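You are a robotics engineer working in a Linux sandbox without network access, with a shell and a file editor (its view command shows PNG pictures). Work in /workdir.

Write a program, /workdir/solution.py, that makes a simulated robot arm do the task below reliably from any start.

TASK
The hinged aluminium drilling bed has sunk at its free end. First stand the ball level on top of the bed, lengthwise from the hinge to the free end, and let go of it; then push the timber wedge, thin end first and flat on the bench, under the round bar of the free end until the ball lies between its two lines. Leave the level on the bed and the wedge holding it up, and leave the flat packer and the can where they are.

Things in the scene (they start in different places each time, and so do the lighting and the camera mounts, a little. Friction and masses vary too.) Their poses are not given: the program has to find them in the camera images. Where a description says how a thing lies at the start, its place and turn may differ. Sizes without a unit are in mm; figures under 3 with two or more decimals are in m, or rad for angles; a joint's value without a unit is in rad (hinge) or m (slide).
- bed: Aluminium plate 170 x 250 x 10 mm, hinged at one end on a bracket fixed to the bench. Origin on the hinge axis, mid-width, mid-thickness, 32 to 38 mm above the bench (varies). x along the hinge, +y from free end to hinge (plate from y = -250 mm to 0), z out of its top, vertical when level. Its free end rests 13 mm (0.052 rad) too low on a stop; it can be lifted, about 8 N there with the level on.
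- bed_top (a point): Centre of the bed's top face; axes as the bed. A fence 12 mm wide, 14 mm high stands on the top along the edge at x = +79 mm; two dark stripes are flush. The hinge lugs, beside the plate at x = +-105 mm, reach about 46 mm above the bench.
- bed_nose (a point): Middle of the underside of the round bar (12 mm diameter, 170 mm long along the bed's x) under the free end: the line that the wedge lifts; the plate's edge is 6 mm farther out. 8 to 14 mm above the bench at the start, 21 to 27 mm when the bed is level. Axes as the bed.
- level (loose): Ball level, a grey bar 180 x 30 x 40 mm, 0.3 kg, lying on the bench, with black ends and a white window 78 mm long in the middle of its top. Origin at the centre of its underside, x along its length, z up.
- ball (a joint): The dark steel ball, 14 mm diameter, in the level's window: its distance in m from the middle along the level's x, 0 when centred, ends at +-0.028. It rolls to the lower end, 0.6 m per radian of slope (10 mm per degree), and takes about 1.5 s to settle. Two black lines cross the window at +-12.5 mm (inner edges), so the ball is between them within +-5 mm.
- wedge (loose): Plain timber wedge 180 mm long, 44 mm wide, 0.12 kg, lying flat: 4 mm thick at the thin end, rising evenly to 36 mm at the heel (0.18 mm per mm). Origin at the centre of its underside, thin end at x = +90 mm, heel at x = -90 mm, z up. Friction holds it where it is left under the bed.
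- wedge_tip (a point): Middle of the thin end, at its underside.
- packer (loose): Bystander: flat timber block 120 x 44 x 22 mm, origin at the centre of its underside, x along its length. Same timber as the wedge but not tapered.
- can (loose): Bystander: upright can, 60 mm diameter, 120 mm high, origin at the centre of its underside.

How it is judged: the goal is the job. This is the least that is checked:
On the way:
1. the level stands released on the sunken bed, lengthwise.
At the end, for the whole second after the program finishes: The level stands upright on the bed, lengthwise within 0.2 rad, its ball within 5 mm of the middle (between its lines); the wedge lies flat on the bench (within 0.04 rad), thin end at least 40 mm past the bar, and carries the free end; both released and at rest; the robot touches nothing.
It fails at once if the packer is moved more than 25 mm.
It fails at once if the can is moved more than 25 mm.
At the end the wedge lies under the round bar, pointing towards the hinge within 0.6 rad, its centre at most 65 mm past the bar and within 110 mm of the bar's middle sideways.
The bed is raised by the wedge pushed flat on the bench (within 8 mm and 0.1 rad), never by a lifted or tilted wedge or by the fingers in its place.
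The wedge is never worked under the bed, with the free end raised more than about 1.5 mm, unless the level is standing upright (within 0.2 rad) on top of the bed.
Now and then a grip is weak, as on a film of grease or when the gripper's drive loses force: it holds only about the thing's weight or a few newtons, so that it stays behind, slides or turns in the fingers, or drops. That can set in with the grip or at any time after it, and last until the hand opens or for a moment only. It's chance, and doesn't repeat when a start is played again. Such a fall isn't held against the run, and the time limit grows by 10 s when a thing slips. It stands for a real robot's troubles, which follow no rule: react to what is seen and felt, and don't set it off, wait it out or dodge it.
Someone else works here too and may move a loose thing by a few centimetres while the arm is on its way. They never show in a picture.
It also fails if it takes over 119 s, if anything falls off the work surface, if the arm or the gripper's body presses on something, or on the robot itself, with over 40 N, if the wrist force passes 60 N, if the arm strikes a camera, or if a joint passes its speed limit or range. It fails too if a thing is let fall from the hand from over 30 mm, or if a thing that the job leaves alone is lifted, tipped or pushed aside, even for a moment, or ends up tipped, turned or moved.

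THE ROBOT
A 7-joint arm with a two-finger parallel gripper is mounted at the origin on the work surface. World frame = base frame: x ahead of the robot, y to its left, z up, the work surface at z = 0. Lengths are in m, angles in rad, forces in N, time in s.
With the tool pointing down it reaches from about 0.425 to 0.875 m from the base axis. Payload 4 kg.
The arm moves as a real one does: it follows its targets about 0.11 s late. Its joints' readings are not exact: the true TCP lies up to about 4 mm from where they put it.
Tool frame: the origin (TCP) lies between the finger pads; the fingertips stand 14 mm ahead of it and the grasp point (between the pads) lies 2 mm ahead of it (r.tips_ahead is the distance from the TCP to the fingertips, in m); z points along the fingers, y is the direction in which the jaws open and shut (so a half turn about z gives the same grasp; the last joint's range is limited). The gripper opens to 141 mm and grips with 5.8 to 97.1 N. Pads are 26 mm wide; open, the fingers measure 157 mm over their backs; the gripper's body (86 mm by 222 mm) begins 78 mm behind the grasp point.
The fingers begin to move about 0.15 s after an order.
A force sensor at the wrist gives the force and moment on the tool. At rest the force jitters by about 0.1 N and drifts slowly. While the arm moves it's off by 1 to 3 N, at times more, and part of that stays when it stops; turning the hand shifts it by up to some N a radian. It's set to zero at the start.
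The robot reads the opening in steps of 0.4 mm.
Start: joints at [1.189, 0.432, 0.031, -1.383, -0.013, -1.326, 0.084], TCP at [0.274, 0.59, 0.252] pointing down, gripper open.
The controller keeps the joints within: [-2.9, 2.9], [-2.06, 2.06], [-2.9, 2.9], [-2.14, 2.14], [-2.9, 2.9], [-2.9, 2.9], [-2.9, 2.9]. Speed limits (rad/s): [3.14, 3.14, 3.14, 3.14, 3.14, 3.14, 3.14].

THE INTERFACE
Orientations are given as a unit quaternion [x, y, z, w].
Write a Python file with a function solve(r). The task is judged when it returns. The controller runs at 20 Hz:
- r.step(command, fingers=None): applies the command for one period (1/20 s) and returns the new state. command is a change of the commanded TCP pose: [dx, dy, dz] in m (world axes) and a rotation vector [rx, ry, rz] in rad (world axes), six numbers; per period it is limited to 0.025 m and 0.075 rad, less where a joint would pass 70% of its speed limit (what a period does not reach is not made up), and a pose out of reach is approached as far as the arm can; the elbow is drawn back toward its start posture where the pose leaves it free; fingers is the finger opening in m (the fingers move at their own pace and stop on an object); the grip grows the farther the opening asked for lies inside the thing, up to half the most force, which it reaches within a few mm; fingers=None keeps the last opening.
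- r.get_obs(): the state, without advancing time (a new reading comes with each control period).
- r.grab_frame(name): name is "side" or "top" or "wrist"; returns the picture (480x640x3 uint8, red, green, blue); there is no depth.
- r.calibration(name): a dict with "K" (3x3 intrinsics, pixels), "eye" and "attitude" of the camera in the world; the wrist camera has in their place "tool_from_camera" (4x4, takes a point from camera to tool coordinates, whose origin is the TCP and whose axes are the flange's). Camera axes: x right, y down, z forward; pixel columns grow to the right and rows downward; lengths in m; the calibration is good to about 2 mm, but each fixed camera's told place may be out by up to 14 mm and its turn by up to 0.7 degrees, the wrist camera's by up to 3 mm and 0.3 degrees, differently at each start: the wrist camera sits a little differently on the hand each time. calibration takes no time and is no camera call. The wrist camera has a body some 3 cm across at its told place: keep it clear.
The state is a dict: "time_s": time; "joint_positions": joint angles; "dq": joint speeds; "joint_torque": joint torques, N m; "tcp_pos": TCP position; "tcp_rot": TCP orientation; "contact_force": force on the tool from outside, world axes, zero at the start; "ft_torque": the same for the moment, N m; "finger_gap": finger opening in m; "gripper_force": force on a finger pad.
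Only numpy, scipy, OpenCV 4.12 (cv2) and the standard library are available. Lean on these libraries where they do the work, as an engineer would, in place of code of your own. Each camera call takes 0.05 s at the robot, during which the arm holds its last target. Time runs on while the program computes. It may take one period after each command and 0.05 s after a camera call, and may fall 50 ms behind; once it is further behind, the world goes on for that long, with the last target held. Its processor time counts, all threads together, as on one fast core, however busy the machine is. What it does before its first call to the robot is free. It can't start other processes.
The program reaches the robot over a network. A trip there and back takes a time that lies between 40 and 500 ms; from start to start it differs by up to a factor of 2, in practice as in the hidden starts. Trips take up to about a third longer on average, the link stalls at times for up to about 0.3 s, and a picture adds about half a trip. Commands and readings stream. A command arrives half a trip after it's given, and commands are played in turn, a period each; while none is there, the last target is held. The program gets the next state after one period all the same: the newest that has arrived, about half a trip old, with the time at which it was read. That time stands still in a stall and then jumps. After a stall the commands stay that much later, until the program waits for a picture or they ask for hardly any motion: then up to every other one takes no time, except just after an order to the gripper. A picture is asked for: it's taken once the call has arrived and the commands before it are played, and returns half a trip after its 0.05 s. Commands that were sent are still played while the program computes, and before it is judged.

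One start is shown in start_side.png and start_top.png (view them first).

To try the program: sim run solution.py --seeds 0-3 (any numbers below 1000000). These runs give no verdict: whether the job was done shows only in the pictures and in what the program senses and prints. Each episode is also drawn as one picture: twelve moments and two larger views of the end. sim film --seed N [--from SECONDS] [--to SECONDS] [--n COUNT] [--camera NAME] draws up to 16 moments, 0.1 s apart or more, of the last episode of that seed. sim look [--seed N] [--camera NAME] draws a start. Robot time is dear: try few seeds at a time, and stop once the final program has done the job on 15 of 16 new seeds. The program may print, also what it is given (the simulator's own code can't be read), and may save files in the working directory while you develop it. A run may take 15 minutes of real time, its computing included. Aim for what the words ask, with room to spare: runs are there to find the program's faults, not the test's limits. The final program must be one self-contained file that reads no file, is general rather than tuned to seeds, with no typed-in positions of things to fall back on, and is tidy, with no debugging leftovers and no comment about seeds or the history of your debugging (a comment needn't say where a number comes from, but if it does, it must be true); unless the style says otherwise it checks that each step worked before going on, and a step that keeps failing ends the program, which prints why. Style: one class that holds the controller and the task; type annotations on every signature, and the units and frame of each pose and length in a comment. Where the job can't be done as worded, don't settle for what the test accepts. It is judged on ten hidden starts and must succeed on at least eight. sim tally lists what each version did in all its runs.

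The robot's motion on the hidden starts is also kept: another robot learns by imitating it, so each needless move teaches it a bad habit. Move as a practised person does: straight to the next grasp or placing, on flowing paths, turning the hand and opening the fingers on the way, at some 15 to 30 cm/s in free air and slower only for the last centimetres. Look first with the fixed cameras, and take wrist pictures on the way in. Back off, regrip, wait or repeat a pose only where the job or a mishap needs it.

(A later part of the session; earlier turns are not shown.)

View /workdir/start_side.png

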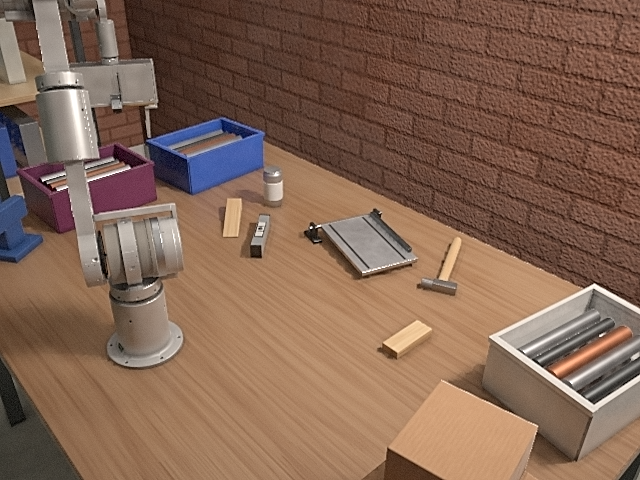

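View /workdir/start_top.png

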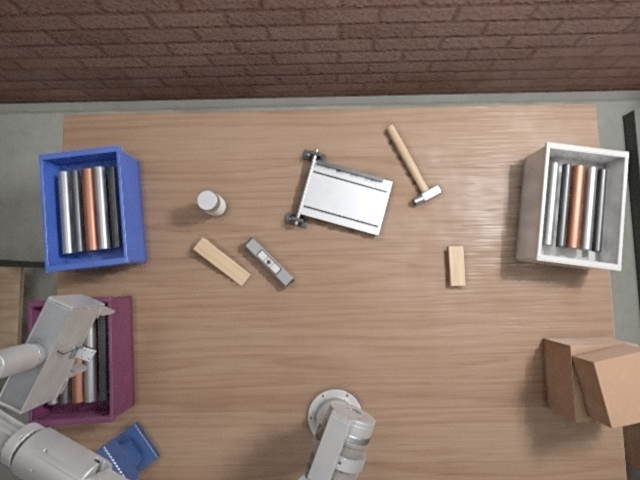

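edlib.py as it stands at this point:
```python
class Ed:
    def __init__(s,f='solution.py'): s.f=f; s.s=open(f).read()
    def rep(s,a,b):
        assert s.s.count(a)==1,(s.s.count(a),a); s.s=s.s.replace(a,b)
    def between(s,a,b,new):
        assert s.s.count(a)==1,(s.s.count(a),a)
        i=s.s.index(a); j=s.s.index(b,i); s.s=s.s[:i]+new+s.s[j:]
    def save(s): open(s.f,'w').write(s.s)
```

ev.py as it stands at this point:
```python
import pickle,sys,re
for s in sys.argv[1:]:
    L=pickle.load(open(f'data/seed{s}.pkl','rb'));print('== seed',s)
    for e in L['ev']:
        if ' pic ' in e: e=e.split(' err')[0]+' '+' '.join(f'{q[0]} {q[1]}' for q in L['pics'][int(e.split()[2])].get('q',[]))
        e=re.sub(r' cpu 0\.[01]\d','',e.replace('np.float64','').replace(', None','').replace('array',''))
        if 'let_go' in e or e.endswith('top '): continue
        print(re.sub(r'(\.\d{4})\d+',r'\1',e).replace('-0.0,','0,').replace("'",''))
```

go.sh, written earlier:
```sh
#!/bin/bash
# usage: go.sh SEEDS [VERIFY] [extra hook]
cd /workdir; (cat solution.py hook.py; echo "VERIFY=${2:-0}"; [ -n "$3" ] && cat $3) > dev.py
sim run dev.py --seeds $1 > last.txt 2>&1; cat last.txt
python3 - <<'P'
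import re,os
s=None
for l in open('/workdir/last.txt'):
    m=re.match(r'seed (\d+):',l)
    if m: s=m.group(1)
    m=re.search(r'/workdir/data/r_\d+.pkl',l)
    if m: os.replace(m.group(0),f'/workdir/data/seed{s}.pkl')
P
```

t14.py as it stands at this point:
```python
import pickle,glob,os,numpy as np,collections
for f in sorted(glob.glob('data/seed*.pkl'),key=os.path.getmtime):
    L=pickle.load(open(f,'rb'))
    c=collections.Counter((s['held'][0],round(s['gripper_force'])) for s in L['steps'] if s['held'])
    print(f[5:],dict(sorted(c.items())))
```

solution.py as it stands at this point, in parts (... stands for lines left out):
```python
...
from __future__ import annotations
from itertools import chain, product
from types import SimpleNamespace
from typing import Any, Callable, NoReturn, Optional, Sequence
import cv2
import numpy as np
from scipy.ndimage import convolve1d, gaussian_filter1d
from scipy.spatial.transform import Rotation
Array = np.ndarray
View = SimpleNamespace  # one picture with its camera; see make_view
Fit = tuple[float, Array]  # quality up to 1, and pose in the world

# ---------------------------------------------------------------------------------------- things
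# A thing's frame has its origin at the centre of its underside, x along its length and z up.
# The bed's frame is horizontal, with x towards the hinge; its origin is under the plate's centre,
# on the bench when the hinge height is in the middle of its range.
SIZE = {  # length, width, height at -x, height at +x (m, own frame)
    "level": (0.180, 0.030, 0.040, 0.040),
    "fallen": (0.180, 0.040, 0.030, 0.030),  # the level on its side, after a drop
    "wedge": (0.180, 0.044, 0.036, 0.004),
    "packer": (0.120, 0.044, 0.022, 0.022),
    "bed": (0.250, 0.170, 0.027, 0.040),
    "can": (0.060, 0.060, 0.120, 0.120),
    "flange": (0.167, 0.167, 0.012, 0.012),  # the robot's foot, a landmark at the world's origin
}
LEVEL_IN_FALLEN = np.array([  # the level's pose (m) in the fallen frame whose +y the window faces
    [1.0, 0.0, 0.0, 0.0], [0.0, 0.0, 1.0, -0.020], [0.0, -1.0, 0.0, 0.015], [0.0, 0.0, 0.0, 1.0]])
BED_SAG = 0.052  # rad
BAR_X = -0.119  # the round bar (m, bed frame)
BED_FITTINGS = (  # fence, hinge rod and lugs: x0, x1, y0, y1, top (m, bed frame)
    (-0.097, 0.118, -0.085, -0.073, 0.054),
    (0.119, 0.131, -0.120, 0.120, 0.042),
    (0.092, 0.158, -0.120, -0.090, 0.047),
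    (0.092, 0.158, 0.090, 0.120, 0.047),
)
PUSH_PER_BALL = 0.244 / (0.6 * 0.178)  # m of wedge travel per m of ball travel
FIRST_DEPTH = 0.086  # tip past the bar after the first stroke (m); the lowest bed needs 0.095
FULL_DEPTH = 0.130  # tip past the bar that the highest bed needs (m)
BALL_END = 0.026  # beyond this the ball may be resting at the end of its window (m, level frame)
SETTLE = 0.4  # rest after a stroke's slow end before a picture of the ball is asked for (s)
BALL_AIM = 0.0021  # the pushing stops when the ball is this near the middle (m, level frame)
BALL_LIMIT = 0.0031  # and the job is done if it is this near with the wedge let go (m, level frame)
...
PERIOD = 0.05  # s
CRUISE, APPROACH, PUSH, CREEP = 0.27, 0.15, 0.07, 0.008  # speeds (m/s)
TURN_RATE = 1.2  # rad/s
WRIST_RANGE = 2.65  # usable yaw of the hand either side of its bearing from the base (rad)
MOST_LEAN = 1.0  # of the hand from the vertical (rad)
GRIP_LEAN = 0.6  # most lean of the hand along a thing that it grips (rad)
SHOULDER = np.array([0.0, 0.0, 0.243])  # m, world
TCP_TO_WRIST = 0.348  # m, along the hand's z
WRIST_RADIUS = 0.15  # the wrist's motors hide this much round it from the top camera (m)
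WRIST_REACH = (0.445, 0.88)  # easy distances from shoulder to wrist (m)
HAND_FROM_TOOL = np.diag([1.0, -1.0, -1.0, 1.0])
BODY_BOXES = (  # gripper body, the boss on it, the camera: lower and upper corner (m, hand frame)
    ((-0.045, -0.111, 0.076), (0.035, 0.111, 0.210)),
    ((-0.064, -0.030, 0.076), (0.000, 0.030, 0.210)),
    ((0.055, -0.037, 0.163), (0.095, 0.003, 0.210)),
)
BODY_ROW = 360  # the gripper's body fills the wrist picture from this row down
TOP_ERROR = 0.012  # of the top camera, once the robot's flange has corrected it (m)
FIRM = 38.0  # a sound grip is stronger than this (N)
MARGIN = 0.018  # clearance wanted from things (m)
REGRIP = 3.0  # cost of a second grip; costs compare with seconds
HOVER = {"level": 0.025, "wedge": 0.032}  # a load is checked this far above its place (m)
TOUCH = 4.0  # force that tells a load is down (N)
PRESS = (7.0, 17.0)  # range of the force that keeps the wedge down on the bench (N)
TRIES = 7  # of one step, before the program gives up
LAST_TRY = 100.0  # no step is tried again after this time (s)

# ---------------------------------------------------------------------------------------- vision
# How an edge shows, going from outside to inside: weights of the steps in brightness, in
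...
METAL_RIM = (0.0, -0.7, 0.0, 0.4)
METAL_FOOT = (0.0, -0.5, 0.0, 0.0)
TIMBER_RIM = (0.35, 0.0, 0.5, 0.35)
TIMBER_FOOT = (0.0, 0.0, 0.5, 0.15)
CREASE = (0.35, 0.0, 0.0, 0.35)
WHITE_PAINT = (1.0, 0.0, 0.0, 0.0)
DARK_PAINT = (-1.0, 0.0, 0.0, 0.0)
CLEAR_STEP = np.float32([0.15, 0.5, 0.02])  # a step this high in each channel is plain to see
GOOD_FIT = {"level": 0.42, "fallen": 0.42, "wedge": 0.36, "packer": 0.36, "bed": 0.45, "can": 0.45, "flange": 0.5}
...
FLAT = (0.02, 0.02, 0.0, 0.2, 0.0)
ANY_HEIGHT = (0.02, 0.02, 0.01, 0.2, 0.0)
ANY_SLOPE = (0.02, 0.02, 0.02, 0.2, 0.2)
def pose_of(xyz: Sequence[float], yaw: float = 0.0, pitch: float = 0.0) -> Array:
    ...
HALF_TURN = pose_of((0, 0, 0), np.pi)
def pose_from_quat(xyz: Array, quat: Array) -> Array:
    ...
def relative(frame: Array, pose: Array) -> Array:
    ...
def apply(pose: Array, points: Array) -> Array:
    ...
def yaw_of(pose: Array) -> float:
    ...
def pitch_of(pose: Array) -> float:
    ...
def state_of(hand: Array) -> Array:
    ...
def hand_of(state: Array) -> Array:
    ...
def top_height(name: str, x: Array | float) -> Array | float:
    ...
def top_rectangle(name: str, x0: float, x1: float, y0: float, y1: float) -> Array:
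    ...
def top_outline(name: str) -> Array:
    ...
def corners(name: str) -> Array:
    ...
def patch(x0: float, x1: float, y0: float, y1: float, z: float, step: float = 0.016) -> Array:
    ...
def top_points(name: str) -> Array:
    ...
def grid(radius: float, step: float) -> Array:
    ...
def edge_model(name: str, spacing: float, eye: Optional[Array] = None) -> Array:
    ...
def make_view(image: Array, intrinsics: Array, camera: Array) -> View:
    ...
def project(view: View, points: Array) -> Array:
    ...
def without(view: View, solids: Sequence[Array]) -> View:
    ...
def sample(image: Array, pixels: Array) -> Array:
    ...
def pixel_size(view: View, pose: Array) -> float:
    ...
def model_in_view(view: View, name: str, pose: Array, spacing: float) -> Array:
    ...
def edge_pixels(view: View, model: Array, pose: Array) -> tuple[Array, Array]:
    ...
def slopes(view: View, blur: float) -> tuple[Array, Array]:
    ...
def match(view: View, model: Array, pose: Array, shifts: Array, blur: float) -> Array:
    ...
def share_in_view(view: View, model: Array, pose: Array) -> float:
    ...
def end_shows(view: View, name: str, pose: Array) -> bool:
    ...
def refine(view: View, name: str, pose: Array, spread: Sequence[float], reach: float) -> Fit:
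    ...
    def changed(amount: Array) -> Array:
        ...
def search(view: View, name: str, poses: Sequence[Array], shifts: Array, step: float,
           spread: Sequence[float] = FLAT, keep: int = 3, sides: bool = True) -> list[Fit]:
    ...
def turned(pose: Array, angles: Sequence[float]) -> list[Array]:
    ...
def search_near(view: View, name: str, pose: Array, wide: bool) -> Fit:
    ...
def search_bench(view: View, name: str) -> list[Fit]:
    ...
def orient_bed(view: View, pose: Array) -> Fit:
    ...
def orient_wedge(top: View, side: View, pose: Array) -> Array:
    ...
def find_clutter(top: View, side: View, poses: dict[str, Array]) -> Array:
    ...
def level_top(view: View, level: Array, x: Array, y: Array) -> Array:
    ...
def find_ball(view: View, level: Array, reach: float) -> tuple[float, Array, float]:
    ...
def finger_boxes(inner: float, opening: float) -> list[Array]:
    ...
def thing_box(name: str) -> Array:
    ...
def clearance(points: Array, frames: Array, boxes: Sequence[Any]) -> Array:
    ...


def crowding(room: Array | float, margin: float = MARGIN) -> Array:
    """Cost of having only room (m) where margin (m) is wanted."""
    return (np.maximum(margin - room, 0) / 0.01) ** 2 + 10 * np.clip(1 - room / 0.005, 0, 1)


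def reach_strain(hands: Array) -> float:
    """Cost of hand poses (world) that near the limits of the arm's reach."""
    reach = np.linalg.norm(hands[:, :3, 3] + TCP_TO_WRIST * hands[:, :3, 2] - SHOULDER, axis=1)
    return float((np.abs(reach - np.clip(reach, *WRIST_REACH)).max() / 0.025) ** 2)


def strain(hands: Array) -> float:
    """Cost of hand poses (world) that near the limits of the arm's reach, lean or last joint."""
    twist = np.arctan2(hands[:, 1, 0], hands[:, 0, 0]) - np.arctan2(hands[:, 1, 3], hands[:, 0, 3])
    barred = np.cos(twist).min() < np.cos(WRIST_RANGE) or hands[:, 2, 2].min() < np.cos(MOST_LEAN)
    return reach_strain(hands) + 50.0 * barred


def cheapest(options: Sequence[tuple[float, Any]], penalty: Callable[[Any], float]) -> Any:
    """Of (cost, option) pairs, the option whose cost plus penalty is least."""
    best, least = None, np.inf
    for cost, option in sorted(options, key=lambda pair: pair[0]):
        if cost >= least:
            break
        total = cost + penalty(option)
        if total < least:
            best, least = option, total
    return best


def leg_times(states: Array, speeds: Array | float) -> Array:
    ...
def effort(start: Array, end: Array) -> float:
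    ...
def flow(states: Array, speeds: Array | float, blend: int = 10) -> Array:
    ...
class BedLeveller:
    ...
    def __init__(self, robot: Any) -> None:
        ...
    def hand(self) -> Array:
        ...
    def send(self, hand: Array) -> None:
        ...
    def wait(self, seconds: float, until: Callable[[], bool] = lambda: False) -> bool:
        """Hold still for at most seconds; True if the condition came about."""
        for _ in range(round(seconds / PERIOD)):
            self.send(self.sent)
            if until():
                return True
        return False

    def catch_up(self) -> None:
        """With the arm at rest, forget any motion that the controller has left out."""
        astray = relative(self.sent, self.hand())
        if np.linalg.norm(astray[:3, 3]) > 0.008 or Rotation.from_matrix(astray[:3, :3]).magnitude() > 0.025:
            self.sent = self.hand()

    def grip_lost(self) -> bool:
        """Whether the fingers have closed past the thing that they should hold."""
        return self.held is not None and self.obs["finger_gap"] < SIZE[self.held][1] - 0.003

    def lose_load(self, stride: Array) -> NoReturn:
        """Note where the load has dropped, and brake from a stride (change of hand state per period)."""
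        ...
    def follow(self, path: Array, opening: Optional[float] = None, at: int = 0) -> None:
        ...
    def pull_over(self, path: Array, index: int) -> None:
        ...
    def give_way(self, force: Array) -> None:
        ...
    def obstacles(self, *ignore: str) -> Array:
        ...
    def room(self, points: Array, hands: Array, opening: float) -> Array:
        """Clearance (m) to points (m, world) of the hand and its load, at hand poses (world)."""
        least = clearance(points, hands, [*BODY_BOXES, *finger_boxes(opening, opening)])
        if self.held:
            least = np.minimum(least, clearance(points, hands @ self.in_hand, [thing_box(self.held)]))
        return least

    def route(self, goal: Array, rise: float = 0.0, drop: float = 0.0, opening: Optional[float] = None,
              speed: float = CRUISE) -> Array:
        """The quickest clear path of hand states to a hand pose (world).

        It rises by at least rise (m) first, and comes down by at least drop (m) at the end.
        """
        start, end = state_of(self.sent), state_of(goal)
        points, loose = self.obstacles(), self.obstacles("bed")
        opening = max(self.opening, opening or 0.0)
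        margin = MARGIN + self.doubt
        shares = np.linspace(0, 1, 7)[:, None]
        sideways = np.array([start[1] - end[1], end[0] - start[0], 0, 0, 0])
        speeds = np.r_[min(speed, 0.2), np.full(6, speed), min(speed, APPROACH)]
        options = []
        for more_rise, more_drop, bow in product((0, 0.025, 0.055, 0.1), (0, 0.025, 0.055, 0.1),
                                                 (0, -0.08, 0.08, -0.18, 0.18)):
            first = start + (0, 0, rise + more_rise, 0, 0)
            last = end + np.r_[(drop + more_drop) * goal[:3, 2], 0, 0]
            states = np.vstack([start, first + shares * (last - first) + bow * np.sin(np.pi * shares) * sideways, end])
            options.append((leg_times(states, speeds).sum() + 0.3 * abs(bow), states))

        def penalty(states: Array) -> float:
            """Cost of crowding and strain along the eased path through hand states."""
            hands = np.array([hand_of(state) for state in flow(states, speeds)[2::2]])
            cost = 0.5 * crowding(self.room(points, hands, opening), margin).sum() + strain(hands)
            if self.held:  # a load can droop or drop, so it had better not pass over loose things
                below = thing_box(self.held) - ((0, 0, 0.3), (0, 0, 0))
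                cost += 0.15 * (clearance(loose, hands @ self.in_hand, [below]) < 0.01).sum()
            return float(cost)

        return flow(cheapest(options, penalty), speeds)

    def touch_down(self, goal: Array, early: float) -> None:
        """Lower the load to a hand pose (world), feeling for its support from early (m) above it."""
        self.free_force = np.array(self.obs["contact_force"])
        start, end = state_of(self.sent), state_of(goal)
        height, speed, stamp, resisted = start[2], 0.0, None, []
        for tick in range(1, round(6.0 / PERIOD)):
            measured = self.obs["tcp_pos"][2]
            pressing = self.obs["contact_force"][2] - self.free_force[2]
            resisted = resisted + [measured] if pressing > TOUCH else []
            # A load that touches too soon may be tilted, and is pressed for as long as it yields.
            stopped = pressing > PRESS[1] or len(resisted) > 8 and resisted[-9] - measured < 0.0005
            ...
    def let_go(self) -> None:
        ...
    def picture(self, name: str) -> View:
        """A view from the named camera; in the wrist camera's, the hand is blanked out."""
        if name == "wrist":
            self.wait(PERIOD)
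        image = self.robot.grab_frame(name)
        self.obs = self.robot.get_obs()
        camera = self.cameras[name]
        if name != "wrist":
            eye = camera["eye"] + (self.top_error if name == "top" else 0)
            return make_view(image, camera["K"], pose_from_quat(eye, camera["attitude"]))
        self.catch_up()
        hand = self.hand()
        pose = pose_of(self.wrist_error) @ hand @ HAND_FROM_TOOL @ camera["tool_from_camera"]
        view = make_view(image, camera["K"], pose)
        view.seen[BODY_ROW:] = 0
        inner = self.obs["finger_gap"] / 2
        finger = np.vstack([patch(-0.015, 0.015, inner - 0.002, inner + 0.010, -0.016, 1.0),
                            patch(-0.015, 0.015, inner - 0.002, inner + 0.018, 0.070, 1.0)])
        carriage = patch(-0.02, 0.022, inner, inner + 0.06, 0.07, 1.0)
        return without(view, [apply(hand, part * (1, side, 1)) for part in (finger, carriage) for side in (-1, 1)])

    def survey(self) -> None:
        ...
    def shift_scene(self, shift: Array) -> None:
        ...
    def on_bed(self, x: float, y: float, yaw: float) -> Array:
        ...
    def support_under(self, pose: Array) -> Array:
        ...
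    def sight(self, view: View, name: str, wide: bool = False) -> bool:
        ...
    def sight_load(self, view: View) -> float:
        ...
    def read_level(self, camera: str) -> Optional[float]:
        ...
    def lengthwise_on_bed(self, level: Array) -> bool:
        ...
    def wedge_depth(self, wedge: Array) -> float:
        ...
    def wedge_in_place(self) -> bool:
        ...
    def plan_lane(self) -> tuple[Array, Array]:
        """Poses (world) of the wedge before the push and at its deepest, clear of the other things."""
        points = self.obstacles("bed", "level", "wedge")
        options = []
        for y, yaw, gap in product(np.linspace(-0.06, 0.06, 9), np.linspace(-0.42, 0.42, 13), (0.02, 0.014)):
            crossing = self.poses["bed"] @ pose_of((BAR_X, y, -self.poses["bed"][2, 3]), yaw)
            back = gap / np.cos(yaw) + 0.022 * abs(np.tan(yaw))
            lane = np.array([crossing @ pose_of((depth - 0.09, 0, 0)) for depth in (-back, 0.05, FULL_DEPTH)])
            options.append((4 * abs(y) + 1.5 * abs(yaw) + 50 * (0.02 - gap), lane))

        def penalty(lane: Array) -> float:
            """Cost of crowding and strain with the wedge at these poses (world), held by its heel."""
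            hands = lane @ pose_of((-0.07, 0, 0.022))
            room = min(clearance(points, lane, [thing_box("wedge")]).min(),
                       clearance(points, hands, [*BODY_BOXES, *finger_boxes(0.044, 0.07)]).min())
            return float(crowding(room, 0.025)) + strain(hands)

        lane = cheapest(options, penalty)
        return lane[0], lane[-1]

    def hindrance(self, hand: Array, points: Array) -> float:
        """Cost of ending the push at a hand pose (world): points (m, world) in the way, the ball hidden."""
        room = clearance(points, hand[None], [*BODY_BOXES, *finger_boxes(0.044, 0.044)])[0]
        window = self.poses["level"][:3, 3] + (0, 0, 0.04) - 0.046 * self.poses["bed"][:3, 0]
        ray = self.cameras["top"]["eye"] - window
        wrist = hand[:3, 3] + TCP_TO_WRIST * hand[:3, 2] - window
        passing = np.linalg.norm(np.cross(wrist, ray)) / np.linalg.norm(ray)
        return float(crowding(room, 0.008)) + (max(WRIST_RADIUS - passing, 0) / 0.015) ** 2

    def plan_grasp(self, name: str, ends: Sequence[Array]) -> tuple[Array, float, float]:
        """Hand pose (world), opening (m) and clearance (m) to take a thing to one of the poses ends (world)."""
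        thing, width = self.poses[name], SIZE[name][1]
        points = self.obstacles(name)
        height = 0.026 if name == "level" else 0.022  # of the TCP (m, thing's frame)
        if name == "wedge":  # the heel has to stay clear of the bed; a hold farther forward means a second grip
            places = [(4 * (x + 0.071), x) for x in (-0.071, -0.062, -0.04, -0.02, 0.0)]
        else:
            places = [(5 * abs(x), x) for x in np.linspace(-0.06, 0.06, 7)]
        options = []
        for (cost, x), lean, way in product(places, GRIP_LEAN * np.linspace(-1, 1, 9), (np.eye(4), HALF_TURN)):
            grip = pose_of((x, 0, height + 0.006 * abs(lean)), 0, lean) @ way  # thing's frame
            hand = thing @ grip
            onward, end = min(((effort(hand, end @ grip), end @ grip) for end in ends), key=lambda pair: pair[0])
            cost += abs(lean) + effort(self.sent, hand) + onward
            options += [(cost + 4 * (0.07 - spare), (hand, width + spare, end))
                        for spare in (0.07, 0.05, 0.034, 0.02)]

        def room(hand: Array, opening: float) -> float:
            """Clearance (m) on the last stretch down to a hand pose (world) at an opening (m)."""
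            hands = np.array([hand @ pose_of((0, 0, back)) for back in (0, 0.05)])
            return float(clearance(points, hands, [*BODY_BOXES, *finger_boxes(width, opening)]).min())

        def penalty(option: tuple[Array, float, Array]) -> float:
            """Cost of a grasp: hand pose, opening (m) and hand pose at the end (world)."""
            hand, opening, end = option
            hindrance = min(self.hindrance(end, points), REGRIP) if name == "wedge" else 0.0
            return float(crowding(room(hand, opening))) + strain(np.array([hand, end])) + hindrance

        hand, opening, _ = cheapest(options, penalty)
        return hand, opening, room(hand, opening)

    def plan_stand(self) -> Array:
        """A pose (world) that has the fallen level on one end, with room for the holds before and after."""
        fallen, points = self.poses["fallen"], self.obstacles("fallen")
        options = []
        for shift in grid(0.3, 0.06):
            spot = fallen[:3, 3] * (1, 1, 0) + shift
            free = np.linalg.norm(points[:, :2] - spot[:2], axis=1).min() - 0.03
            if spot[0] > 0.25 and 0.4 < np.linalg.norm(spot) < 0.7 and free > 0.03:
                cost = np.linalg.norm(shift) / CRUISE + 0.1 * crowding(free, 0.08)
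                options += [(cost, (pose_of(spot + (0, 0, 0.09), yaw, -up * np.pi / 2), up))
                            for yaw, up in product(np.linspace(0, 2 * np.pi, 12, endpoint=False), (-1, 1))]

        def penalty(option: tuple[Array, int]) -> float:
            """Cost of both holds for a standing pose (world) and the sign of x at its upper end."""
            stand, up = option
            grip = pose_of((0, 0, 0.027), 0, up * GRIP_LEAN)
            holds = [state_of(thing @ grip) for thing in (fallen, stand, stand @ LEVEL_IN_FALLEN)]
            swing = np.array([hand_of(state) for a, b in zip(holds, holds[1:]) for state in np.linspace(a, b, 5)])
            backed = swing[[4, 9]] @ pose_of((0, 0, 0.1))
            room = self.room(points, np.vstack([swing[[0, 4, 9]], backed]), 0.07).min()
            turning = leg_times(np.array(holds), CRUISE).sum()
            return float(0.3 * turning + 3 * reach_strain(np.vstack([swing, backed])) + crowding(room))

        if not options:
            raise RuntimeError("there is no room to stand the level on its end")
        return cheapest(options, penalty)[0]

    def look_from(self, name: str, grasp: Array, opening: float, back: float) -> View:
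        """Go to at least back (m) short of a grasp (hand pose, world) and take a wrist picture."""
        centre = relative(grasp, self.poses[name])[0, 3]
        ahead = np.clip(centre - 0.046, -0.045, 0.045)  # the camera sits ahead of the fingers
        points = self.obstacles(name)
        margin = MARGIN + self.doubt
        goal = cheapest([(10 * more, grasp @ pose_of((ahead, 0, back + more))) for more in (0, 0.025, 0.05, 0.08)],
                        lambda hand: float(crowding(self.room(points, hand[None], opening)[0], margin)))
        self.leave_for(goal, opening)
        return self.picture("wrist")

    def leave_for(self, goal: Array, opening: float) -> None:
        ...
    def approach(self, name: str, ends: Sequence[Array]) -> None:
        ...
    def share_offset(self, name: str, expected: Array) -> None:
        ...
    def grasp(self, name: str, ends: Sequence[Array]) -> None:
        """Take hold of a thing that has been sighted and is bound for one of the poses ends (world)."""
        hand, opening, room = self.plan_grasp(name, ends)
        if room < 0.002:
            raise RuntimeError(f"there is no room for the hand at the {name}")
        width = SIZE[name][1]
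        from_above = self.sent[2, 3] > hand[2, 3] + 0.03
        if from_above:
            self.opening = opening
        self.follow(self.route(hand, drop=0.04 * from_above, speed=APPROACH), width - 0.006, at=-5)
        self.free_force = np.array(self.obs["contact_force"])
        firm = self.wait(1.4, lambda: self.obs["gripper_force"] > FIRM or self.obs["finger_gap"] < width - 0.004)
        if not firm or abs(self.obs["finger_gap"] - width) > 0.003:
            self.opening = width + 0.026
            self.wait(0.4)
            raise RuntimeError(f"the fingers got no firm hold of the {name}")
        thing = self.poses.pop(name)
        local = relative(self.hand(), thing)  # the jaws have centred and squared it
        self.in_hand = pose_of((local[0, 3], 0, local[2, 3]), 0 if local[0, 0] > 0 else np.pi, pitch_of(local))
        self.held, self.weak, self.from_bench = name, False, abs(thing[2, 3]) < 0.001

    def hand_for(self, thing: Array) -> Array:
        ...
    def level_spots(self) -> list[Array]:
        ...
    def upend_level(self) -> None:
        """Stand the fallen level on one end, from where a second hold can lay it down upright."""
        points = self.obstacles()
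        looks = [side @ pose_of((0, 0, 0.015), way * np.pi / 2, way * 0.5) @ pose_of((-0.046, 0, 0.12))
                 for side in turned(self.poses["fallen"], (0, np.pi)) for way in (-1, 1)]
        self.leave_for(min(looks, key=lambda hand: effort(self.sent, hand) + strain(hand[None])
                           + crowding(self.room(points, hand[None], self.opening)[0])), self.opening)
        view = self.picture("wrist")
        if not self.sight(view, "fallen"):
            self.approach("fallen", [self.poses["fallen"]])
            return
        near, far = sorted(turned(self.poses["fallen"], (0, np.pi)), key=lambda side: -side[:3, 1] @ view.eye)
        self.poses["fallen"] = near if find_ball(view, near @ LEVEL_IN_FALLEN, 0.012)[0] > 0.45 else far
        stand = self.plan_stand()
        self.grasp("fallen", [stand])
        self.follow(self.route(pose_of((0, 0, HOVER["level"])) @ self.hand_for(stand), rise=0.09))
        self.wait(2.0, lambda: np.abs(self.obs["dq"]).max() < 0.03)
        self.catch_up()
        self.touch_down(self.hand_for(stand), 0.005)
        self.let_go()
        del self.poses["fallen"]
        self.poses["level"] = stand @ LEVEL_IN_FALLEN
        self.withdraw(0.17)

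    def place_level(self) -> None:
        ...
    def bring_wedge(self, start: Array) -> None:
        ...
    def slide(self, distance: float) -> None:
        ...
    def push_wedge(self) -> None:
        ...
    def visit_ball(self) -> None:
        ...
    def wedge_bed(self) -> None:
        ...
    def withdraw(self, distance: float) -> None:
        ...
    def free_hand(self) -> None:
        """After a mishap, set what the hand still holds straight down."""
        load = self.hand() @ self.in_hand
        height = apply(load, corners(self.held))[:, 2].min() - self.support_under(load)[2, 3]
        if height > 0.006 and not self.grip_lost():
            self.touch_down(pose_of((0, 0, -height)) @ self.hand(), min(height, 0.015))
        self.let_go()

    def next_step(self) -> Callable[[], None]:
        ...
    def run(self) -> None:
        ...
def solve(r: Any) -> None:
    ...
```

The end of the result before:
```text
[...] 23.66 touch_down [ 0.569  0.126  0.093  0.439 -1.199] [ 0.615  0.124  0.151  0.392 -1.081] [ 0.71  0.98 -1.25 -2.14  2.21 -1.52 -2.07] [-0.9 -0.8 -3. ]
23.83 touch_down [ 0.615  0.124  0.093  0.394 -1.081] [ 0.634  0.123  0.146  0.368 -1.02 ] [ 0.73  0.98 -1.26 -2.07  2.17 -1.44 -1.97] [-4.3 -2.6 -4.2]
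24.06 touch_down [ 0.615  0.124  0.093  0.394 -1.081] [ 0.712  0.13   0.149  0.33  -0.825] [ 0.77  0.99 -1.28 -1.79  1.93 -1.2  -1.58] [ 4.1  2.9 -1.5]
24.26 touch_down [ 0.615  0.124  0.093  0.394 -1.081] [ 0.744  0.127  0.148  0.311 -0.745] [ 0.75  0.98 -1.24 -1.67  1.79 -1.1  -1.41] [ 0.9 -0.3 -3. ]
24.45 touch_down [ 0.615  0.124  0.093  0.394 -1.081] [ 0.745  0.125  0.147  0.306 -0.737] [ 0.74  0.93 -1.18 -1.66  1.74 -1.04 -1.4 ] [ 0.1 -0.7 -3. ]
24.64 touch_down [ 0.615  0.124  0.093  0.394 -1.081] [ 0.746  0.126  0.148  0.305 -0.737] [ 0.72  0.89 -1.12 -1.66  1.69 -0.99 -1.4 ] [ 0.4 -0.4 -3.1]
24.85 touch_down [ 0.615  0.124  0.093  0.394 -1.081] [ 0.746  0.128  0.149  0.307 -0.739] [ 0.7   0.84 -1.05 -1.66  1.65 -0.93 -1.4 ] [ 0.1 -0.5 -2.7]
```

```bash
cd /workdir && cat > e25.py <<'E'
from edlib import Ed
e=Ed()
e.between('''def reach_strain(hands''','''def cheapest''','''def strain(hands: Array) -> float:
    """Cost of hand poses (world) that near the limits of the arm's reach, lean or last joint."""
    reach = np.linalg.norm(hands[:, :3, 3] + TCP_TO_WRIST * hands[:, :3, 2] - SHOULDER, axis=1)
    beyond = np.abs(reach - np.clip(reach, *WRIST_REACH)).max()
    twist = np.arctan2(hands[:, 1, 0], hands[:, 0, 0]) - np.arctan2(hands[:, 1, 3], hands[:, 0, 3])
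    barred = np.cos(twist).min() < np.cos(WRIST_RANGE) or hands[:, 2, 2].min() < np.cos(MOST_LEAN)
    return float((beyond / 0.025) ** 2 + BARRED * barred)


''')
e.rep('''REGRIP = 3.0  # cost of a second grip; costs compare with seconds
''','''REGRIP = 3.0  # cost of a second grip; costs compare with seconds
BARRED = 50.0  # cost of what the arm cannot do
''')
e.between('''        options = []
        for shift in grid(0.3, 0.06):''','''    def look_from''','''        options = []
        for shift in grid(0.3, 0.07):
            spot = fallen[:3, 3] * (1, 1, 0) + shift
            free = np.linalg.norm(points[:, :2] - spot[:2], axis=1).min() - 0.03
            if spot[0] > 0.25 and 0.45 < np.linalg.norm(spot) < 0.72 and free > 0.03:
                cost = np.linalg.norm(shift) / CRUISE + 0.1 * crowding(free, 0.08)
                options += [(cost, pose_of(spot + (0, 0, 0.09), yaw, pitch))
                            for yaw, pitch in product(np.arange(12) * np.pi / 6, (-np.pi / 2, np.pi / 2))]

        def swing(start: Array, end: Array) -> float:
            """Cost of going between two hand poses (world) and of backing off at the end."""
            hands = [hand_of(state) for state in np.linspace(state_of(start), state_of(end), 5)]
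            return 0.3 * effort(start, end) + 3 * strain(np.array([*hands, end @ pose_of((0, 0, 0.1))]))

        def penalty(stand: Array) -> float:
            """Cost of the two holds, leaning towards the upper end, for a standing pose (world)."""
            grips = turned(pose_of((0, 0, 0.027), 0, stand[2, 0] * GRIP_LEAN), (0, np.pi))
            cost, first = min(((swing(fallen @ grip, stand @ grip), stand @ grip) for grip in grips),
                              key=lambda pair: pair[0])
            if cost > BARRED:
                return cost
            seconds = [stand @ LEVEL_IN_FALLEN @ grip for grip in grips]
            room = self.room(points, np.array([fallen @ grips[0], first, seconds[0]]), 0.07).min()
            return cost + min(swing(first, second) for second in seconds) + float(crowding(room))

        if not options:
            raise RuntimeError("there is no room to stand the level on its end")
        return cheapest(options, penalty)

''')
e.rep('''-> tuple[Array, float, float]:
        """Hand pose (world), opening (m) and clearance (m) to take a thing to one of the poses ends (world)."""''','''-> tuple[Array, float, bool]:
        """Hand pose (world) and opening (m) to take a thing to one of the poses ends (world), and if it will do."""''')
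e.rep('''        hand, opening, _ = cheapest(options, penalty)
        return hand, opening, room(hand, opening)
''','''        hand, opening, end = cheapest(options, penalty)
        return hand, opening, room(hand, opening) > 0.002 and strain(np.array([hand, end])) < BARRED
''')
e.rep('''        hand, opening, room = self.plan_grasp(name, ends)
        if room < 0.002:
            raise RuntimeError(f"there is no room for the hand at the {name}")''','''        hand, opening, feasible = self.plan_grasp(name, ends)
        if not feasible:
            raise RuntimeError(f"the hand cannot get at the {name}")''')
e.between('''    def catch_up(self)''','''    def grip_lost''','''    def astray(self) -> bool:
        """Whether the hand is farther from its target than a free arm at rest should be."""
        offset = relative(self.sent, self.hand())
        return np.linalg.norm(offset[:3, 3]) > 0.008 or Rotation.from_matrix(offset[:3, :3]).magnitude() > 0.025

    def catch_up(self) -> None:
        """Let the free arm reach its target; motion that the controller has left out is forgotten."""
        if self.astray() and not self.wait(1.0, lambda: not self.astray()):
            self.sent = self.hand()

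''')
e.rep('''        self.catch_up()
        hand = self.hand()
''','''        hand = self.hand()
        self.catch_up()
''')
e.rep('''        self.wait(2.0, lambda: np.abs(self.obs["dq"]).max() < 0.03)
''','')
e.rep('''        if height > 0.006 and not self.grip_lost():
            self.touch_down(pose_of((0, 0, -height)) @ self.hand(), min(height, 0.015))
''','''        if height > 0.006 and not self.grip_lost():
            goal = pose_of((0, 0, -height)) @ self.hand()
            self.catch_up()
            self.touch_down(goal, min(height, 0.015))
''')
e.rep('''"fallen": (0.180''','''"fallen level": (0.180''')
e.s=e.s.replace('"fallen"','"fallen level"')
e.save()
E
python3 e25.py; cat > t17.py <<'E'
import pickle,glob,time
from solution import *
rng=np.random.default_rng(0)
class R:
    def __init__(s,L): s.L=L
    def get_obs(s): return s.L['pics'][0]['obs']
    def calibration(s,n): return s.L['cal'][n]
def exc(p):
    h=np.array([hand_of(x) for x in p]);r=np.linalg.norm(h[:,:3,3]+TCP_TO_WRIST*h[:,:3,2]-SHOULDER,axis=1);return f'reach {r.min():.3f}-{r.max():.3f} n{len(p)}'
for f in sorted(glob.glob('data/seed*.pkl'))[:22]:
    L=pickle.load(open(f,'rb'));b=BedLeveller(R(L));b.poses=dict(L['pics'][2]['before']);b.clutter=L['clutter'];b.doubt=0.003
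    lv=b.poses.pop('level')
    for _ in range(50):
        u=rng.uniform(0,.6);F=pose_of(lv[:3,3]*(1-u)+u*b.poses['bed'][:3,3]+np.r_[rng.normal(0,.02,2),0],yaw_of(lv)+rng.normal(0,.4)+np.pi*rng.integers(2))
        if clearance(b.obstacles(),F[None],[thing_box('fallen level')])[0]>0.005: break
    N='fallen level';b.poses[N]=F;b.sent=F@pose_of((0,0,.14),np.pi/2);b.opening=.1
    t=time.process_time();S=b.plan_stand();t=time.process_time()-t
    h,o,ok=b.plan_grasp(N,[S]);b.sent=h;b.held=N;b.in_hand=relative(h,b.poses.pop(N));b.opening=.034
    p1=b.route(pose_of((0,0,.025))@b.hand_for(S),rise=.09);r1=b.room(b.obstacles(),np.array([hand_of(x) for x in p1]),.04).min()
    low=min(apply(hand_of(x)@b.in_hand,corners(N))[:,2].min() for x in p1[12:])
    b.sent=b.hand_for(S)@pose_of((0,0,.17));b.held=None;b.poses['level']=S@LEVEL_IN_FALLEN;b.opening=.066
    h2,o2,ok2=b.plan_grasp('level',b.level_spots());P=[]
    b.follow=lambda p,*a,**k:(P.append(p),setattr(b,'sent',hand_of(p[-1])));b.picture=lambda n:None
    b.look_from('level',h2,o2,.075);r2=b.room(b.obstacles(),np.array([hand_of(x) for x in P[0]]),o2).min()
    b.sent=h2;b.held='level';b.in_hand=relative(h2,b.poses.pop('level'));b.opening=.024
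    hs=[b.hand_for(s) for s in b.level_spots()];g=min(hs,key=lambda x:effort(b.sent,x)+strain(x[None]))
    p3=b.route(pose_of((0,0,.025))@g,rise=.03);low3=min(apply(hand_of(x)@b.in_hand,corners('level'))[:,2].min() for x in p3[10:])
    r3=b.room(b.obstacles(),np.array([hand_of(x) for x in p3]),.03).min()
    print(f[9:11],f'{t:.1f}s',ok,ok2,'|',exc(p1),f'room {r1:.3f} low {low:.3f} |',exc(P[0]),f'room {r2:.3f} |',exc(p3),f'room {r3:.3f} low {low3:.3f}')
E
python3 t17.py
```

```text
0. 0.3s True True | reach 0.453-0.656 n66 room -0.017 low 0.025 | reach 0.598-0.851 n65 room 0.009 | reach 0.574-0.783 n59 room -0.014 low 0.054
1. 0.5s True True | reach 0.525-0.691 n60 room -0.019 low 0.025 | reach 0.663-0.836 n59 room 0.024 | reach 0.629-0.773 n51 room -0.014 low 0.054
10 0.2s True True | reach 0.476-0.759 n58 room -0.018 low 0.025 | reach 0.694-0.903 n37 room 0.022 | reach 0.575-0.657 n49 room -0.008 low 0.027
11 0.3s True True | reach 0.478-0.584 n46 room 0.020 low 0.022 | reach 0.656-0.798 n37 room 0.022 | reach 0.575-0.753 n53 room 0.020 low 0.023
12 0.3s True True | reach 0.593-0.769 n70 room -0.020 low 0.025 | reach 0.466-0.912 n37 room 0.022 | reach 0.444-0.743 n50 room 0.024 low 0.054
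13 0.2s True True | reach 0.444-0.693 n57 room 0.022 low 0.025 | reach 0.559-0.855 n59 room 0.023 | reach 0.543-0.763 n50 room 0.019 low 0.021
14 0.5s True True | reach 0.627-0.852 n80 room 0.009 low 0.025 | reach 0.498-0.925 n37 room 0.022 | reach 0.428-0.629 n55 room -0.008 low 0.023
15 0.4s True True | reach 0.479-0.604 n47 room 0.023 low 0.022 | reach 0.573-0.851 n59 room 0.024 | reach 0.521-0.772 n51 room 0.018 low 0.054
16 0.4s True True | reach 0.469-0.668 n46 room 0.021 low 0.022 | reach 0.642-0.824 n59 room 0.017 | reach 0.572-0.761 n56 room 0.019 low 0.054
17 0.4s True True | reach 0.497-0.654 n46 room 0.051 low 0.022 | reach 0.575-0.838 n37 room 0.022 | reach 0.594-0.808 n57 room -0.008 low 0.054
18 0.4s True True | reach 0.481-0.837 n84 room 0.018 low 0.025 | reach 0.722-0.903 n37 room 0.022 | reach 0.494-0.690 n50 room -0.014 low 0.054
19 0.3s True True | reach 0.482-0.698 n74 room -0.006 low 0.025 | reach 0.626-0.843 n59 room 0.017 | reach 0.567-0.775 n52 room -0.013 low 0.054
2. 0.4s True True | reach 0.526-0.751 n50 room 0.026 low 0.015 | reach 0.714-0.895 n37 room 0.022 | reach 0.494-0.680 n54 room -0.014 low 0.054
20 0.3s True True | reach 0.521-0.633 n56 room 0.001 low 0.025 | reach 0.632-0.844 n59 room 0.021 | reach 0.618-0.777 n53 room -0.013 low 0.054
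24 0.5s True True | reach 0.511-0.761 n56 room -0.020 low 0.025 | reach 0.510-0.907 n37 room 0.022 | reach 0.483-0.742 n48 room 0.024 low 0.054
25 0.5s True True | reach 0.421-0.872 n59 room 0.018 low 0.025 | reach 0.474-0.996 n37 room 0.022 | reach 0.472-0.623 n52 room -0.008 low 0.032
28 0.2s True True | reach 0.459-0.682 n62 room 0.022 low 0.022 | reach 0.616-0.845 n59 room 0.017 | reach 0.481-0.776 n52 room -0.011 low 0.054
3. 0.2s True True | reach 0.480-0.666 n72 room -0.019 low 0.025 | reach 0.653-0.858 n59 room 0.017 | reach 0.531-0.790 n51 room -0.008 low 0.054
33 0.4s True True | reach 0.499-0.792 n46 room 0.013 low 0.019 | reach 0.691-0.933 n59 room 0.021 | reach 0.659-0.767 n57 room -0.015 low 0.054
42 0.6s True True | reach 0.441-0.788 n56 room -0.020 low 0.025 | reach 0.683-0.933 n37 room 0.023 | reach 0.589-0.664 n48 room 0.021 low 0.027
5. 0.8s True True | reach 0.609-0.818 n85 room 0.008 low 0.025 | reach 0.730-0.945 n37 room 0.018 | reach 0.534-0.700 n49 room -0.014 low 0.054
6. 0.4s True True | reach 0.548-0.770 n68 room -0.020 low 0.025 | reach 0.670-0.916 n37 room 0.022 | reach 0.605-0.733 n51 room -0.013 low 0.054
```

```bash
cd /workdir && cat > e26.py <<'E'
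from edlib import Ed
e=Ed()
e.rep('''        if self.held:
            least = np.minimum(least, clearance(points, hands @ self.in_hand, [thing_box(self.held)]))
''','''        if self.held:
            loads, box = hands @ self.in_hand, thing_box(self.held)
            if loads[:, 2, 2].min() < 0.9:  # on its end, the box must not reach out sideways
                box[1, 2] = SIZE[self.held][2]
            least = np.minimum(least, clearance(points, loads, [box]))
''')
e.rep("end @ pose_of((0, 0, 0.1))]))","end @ pose_of((0, 0, 0.17))]))")
e.rep('''            if self.held:  # a load can droop or drop, so it had better not pass over loose things
                below = thing_box(self.held) - ((0, 0, 0.3), (0, 0, 0))
''','''            if self.held:  # a load can droop or drop, so it had better not pass over loose things
                below = thing_box(self.held) - ((0, 0, 0.3), (0, 0, 0))
''')
e.save()
E
python3 e26.py; python3 t17.py; ./go.sh 19 0 hook_drop.py; python3 ev.py 19 | grep -v "shift_scene\|plan_lane"
```

```text
0. 0.3s True True | reach 0.474-0.696 n68 room -0.023 low 0.025 | reach 0.655-0.822 n64 room 0.010 | reach 0.627-0.747 n59 room 0.024 low 0.054
1. 0.4s True True | reach 0.512-0.691 n55 room 0.006 low 0.022 | reach 0.663-0.836 n59 room 0.024 | reach 0.576-0.758 n51 room 0.018 low 0.044
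10 0.2s True True | reach 0.554-0.743 n54 room 0.022 low 0.022 | reach 0.649-0.883 n59 room 0.017 | reach 0.587-0.765 n58 room 0.025 low 0.054
11 0.3s True True | reach 0.494-0.671 n46 room 0.020 low 0.022 | reach 0.776-0.831 n37 room 0.022 | reach 0.540-0.733 n53 room 0.015 low 0.027
12 0.2s True True | reach 0.445-0.726 n53 room 0.028 low 0.024 | reach 0.735-0.867 n37 room 0.023 | reach 0.531-0.695 n45 room 0.019 low 0.023
13 0.3s True True | reach 0.479-0.693 n64 room 0.022 low 0.025 | reach 0.631-0.824 n59 room 0.017 | reach 0.559-0.746 n54 room 0.018 low 0.027
14 0.4s True True | reach 0.486-0.755 n86 room 0.018 low 0.015 | reach 0.661-0.896 n59 room 0.019 | reach 0.509-0.727 n62 room 0.016 low 0.054
15 0.2s True True | reach 0.504-0.749 n51 room 0.023 low 0.022 | reach 0.686-0.884 n59 room 0.024 | reach 0.477-0.746 n53 room 0.018 low 0.036
16 0.5s True True | reach 0.469-0.668 n46 room 0.022 low 0.022 | reach 0.642-0.824 n59 room 0.017 | reach 0.572-0.761 n56 room 0.019 low 0.054
17 0.4s True True | reach 0.438-0.741 n46 room 0.025 low 0.022 | reach 0.680-0.874 n59 room 0.017 | reach 0.640-0.753 n57 room 0.022 low 0.054
18 0.5s True True | reach 0.470-0.723 n61 room 0.019 low 0.022 | reach 0.743-0.866 n37 room 0.022 | reach 0.445-0.703 n54 room 0.023 low 0.027
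19 0.2s True True | reach 0.495-0.727 n72 room 0.019 low 0.022 | reach 0.660-0.862 n59 room 0.017 | reach 0.575-0.723 n49 room 0.022 low 0.054
2. 0.3s True True | reach 0.526-0.675 n46 room 0.021 low 0.015 | reach 0.652-0.818 n59 room 0.026 | reach 0.494-0.745 n50 room 0.024 low 0.054
20 0.4s True True | reach 0.521-0.736 n47 room 0.013 low 0.019 | reach 0.650-0.877 n59 room 0.021 | reach 0.630-0.693 n50 room 0.023 low 0.054
24 0.6s True True | reach 0.482-0.709 n59 room 0.011 low 0.022 | reach 0.763-0.856 n37 room 0.022 | reach 0.648-0.742 n46 room 0.018 low 0.023
25 0.6s True True | reach 0.421-0.660 n78 room 0.019 low 0.025 | reach 0.450-0.610 n52 room 0.026 | reach 0.484-0.592 n58 room 0.019 low 0.054
28 0.2s True True | reach 0.493-0.716 n69 room 0.022 low 0.022 | reach 0.663-0.849 n59 room 0.024 | reach 0.465-0.728 n53 room 0.017 low 0.024
3. 0.2s True True | reach 0.479-0.729 n69 room 0.020 low 0.022 | reach 0.681-0.860 n58 room 0.022 | reach 0.479-0.758 n56 room 0.019 low 0.021
33 0.3s True True | reach 0.499-0.749 n46 room 0.013 low 0.019 | reach 0.672-0.888 n59 room 0.021 | reach 0.613-0.764 n59 room 0.025 low 0.054
42 0.6s True True | reach 0.441-0.738 n49 room 0.011 low 0.025 | reach 0.742-0.879 n37 room 0.023 | reach 0.627-0.707 n50 room 0.022 low 0.054
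5. 0.7s True True | reach 0.576-0.723 n47 room 0.008 low 0.012 | reach 0.394-0.621 n47 room 0.027 | reach 0.502-0.766 n44 room 0.021 low 0.023
6. 0.4s True True | reach 0.518-0.715 n52 room 0.022 low 0.022 | reach 0.655-0.849 n59 room 0.017 | reach 0.621-0.734 n57 room 0.024 low 0.054
seed 19: ran (57.28 s, 0.99 s of it while the program computed)
  peaks (forces smoothed over 0.04 s; joint_speed as a share of its limit): {'wrist_N': 18.96, 'joint_speed': 0.66}
  printed:
    7.4 s, place_level: the level slipped out of the fingers
    8.9 s, place_level: the level has rolled over
    41.4 s, wedge_bed: the grip on the wedge went weak
    41.9 s, free_hand: the wedge slipped out of the fingers
    Done after 55.8 s: the ball lies between its lines.
    /workdir/data/r_688155.pkl
seed 19 drawn, picture: /workdir/pics/film_46_19.png
1 run
== seed 19
  0.71 pic 1 side bed 0.87 level 0.78 can 0.76 wedge 0.58 packer 0.67 wedge 0.58 wedge 0.22 wedge 0.66 wedge 0.6 flange 0.81
  0.71 survey {bed: [627.9, -7.5, 0.0, 63.2, -0.0], level: [430.9, 221.7, 0.0, 162.8, -0.0], can: [557.8, 369.6, 0.0, 0.1, -0.0], wedge: [548.6, -261.3, 0.0, -23.5, -0.0], packer: [447.3, 418.4, 0.0, -16.6, -0.0]} cpu 1.66
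  0.71 plan_grasp (level, [0.0, 0.0, 26.0, 180.0, -0.0], 0.1)
  0.71 route (40, zmax, (0.252), room, 0.066)
  3.62 pic 2 wrist level 0.86
  3.62 sight (level, True, [433.4, 219.8, 0.0, 161.7, 0.0], moved, [-2.9, 1.0, 0.0, -1.0, -0.0], werr, 1.2)
  3.62 plan_grasp (level, [0.0, 0.0, 26.0, 180.0, -0.0], 0.1)
  3.62 route (24, zmax, (0.101), room, 0.035)
  5.63 grasp (0.0296, 48.5)
  5.63 route (43, zmax, (0.107), room, 0.022)
  6.38 INJECT level [447. 205. 105.]
  7.39 plan_grasp (level, [0.0, 0.0, 26.0, 180.0, -0.0], 0.1)
  7.39 route (21, zmax, (0.101), room, 0.04)
  8.93 pic 3 wrist level 0.17 fallen level 0.72
  8.93 route (33, zmax, (0.142), room, 0.058)
 11.03 pic 4 wrist level 0.2 fallen level 0.71 ball 0.25
 11.03 sight (fallen level, True, [460.3, 123.2, 0.0, 176.9, 0.0], moved, [2.1, 5.1, 0.0, 0.1, -0.0], werr, 1.2) cpu 0.21
 11.03 plan_stand [[0.0, 0.5, 0.87, 0.46], [0, 0.87, -0.5, 0.12], [-1.0, 0.0, 0.0, 0.09]] cpu 0.27
 11.03 plan_grasp (fallen level, [0.0, 0.0, 25.6, 180.0, 34.4], 0.11) cpu 0.22
 11.03 route (42, zmax, (0.142), room, 0.035)
 14.21 grasp (0.0396, 48.5) cpu 0.36
 14.21 route (71, zmax, (0.116), room, 0.015)
 21.57 touch_down (z-goal, -4.6, (0.005,), ([ 0.2, -0.2,  4.4]), bedz, (0.0))
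 23.72 plan_grasp (level, [0.0, 0.0, 29.6, 0.0, -34.4], 0.1)
 23.72 route (59, zmax, (0.199), room, 0.021)
 27.30 pic 5 wrist level 0.6 fallen level 0.17
 27.30 sight (level, True, [461.4, 96.4, 91.8, 150.0, 89.7], moved, [-1.8, 0.6, -2.6, 0.3, -0.0], werr, 1.2) cpu 0.23
 27.30 plan_grasp (level, [0, 0.0, 29.6, 0, -34.4], 0.1)
 27.30 route (23, zmax, (0.169), room, 0.017)
 29.29 grasp (0.0296, 48.3)
 29.29 route (49, zmax, (0.169), room, 0.022)
 32.23 pic 6 wrist level 0.71 bed 0.85
 32.23 sight_load ([-16.0, 0.0, -24.3, 0.0, 34.3], [-2.9, 0.0, -30.8, 0.0, 34.3], 0.007)
 34.42 touch_down (z-goal, 1.0, (0.007,), ([-1.9, -0.1,  7.2]), bedz, (-1.0))
 34.95 plan_grasp (wedge, [-71.0, 0.0, 22.9, 0, -8.6], 0.114)
 34.95 route (42, zmax, (0.108), room, 0.01)
 37.58 pic 7 wrist wedge 0.59 wedge 0.45
 37.58 sight (wedge, True, [548.0, -269.8, 0.0, -24.6, 0.0], moved, [0.4, -8.6, 0.0, -1.1, -0.0], werr, 1.2)
 37.97 pic 8 top ball 0.75
 37.97 read_level (-27.0) cpu 0.20
 37.97 plan_grasp (wedge, [-71.0, 0, 22.9, 0.0, -8.6], 0.114)
 37.97 route (21, zmax, (0.1), room, 0.035)
 39.82 grasp (0.0438, 48.5)
 39.82 route (42, zmax, (0.076), room, 0.015)
 40.65 INJECT wedge [ 486. -253.   62.]
 41.87 plan_grasp (wedge, [-71.0, 0.0, 22.0, 0.0, -0.0], 0.114)
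 41.87 route (13, zmax, (0.097), room, 0.024)
 42.97 pic 9 wrist wedge 0.63 wedge 0.39
 42.97 sight (wedge, True, [550.2, -239.0, 0.0, 19.5, 0.0], moved, [-4.9, -17.4, 0.0, -23.0, -0.0], werr, 1.2)
 42.97 plan_grasp (wedge, [-71.0, 0.0, 22.9, 0, -8.6], 0.114)
 42.97 route (23, zmax, (0.097), room, 0.035)
 44.86 grasp (0.0438, 48.6)
 44.86 route (29, zmax, (0.074), room, 0.015)
 46.79 pic 10 wrist wedge 0.69
 46.79 sight_load ([65.4, 0.0, -33.4, 0.0, 8.5], [65.4, 0.0, -33.4, 0.0, 8.5], 0.002)
 48.38 touch_down (z-goal, -0.1, (0.002,), ([-0.3, -0. ,  6.6]), bedz, (-1.0))
 51.33 slide (106.9, depth, 81.2, ([-2. , -7.5,  5.2]))
 51.75 pic 11 top ball 0.74
 51.75 read_level (-5.5)
 53.22 slide (12.6, depth, 92.8, ([-3.7, -7.8,  7.4]))
 53.74 pic 12 top ball 0.73
 53.74 read_level (-0.25)
 55.77 pic 13 top ball 0.73
 55.77 read_level (-0.25)
```

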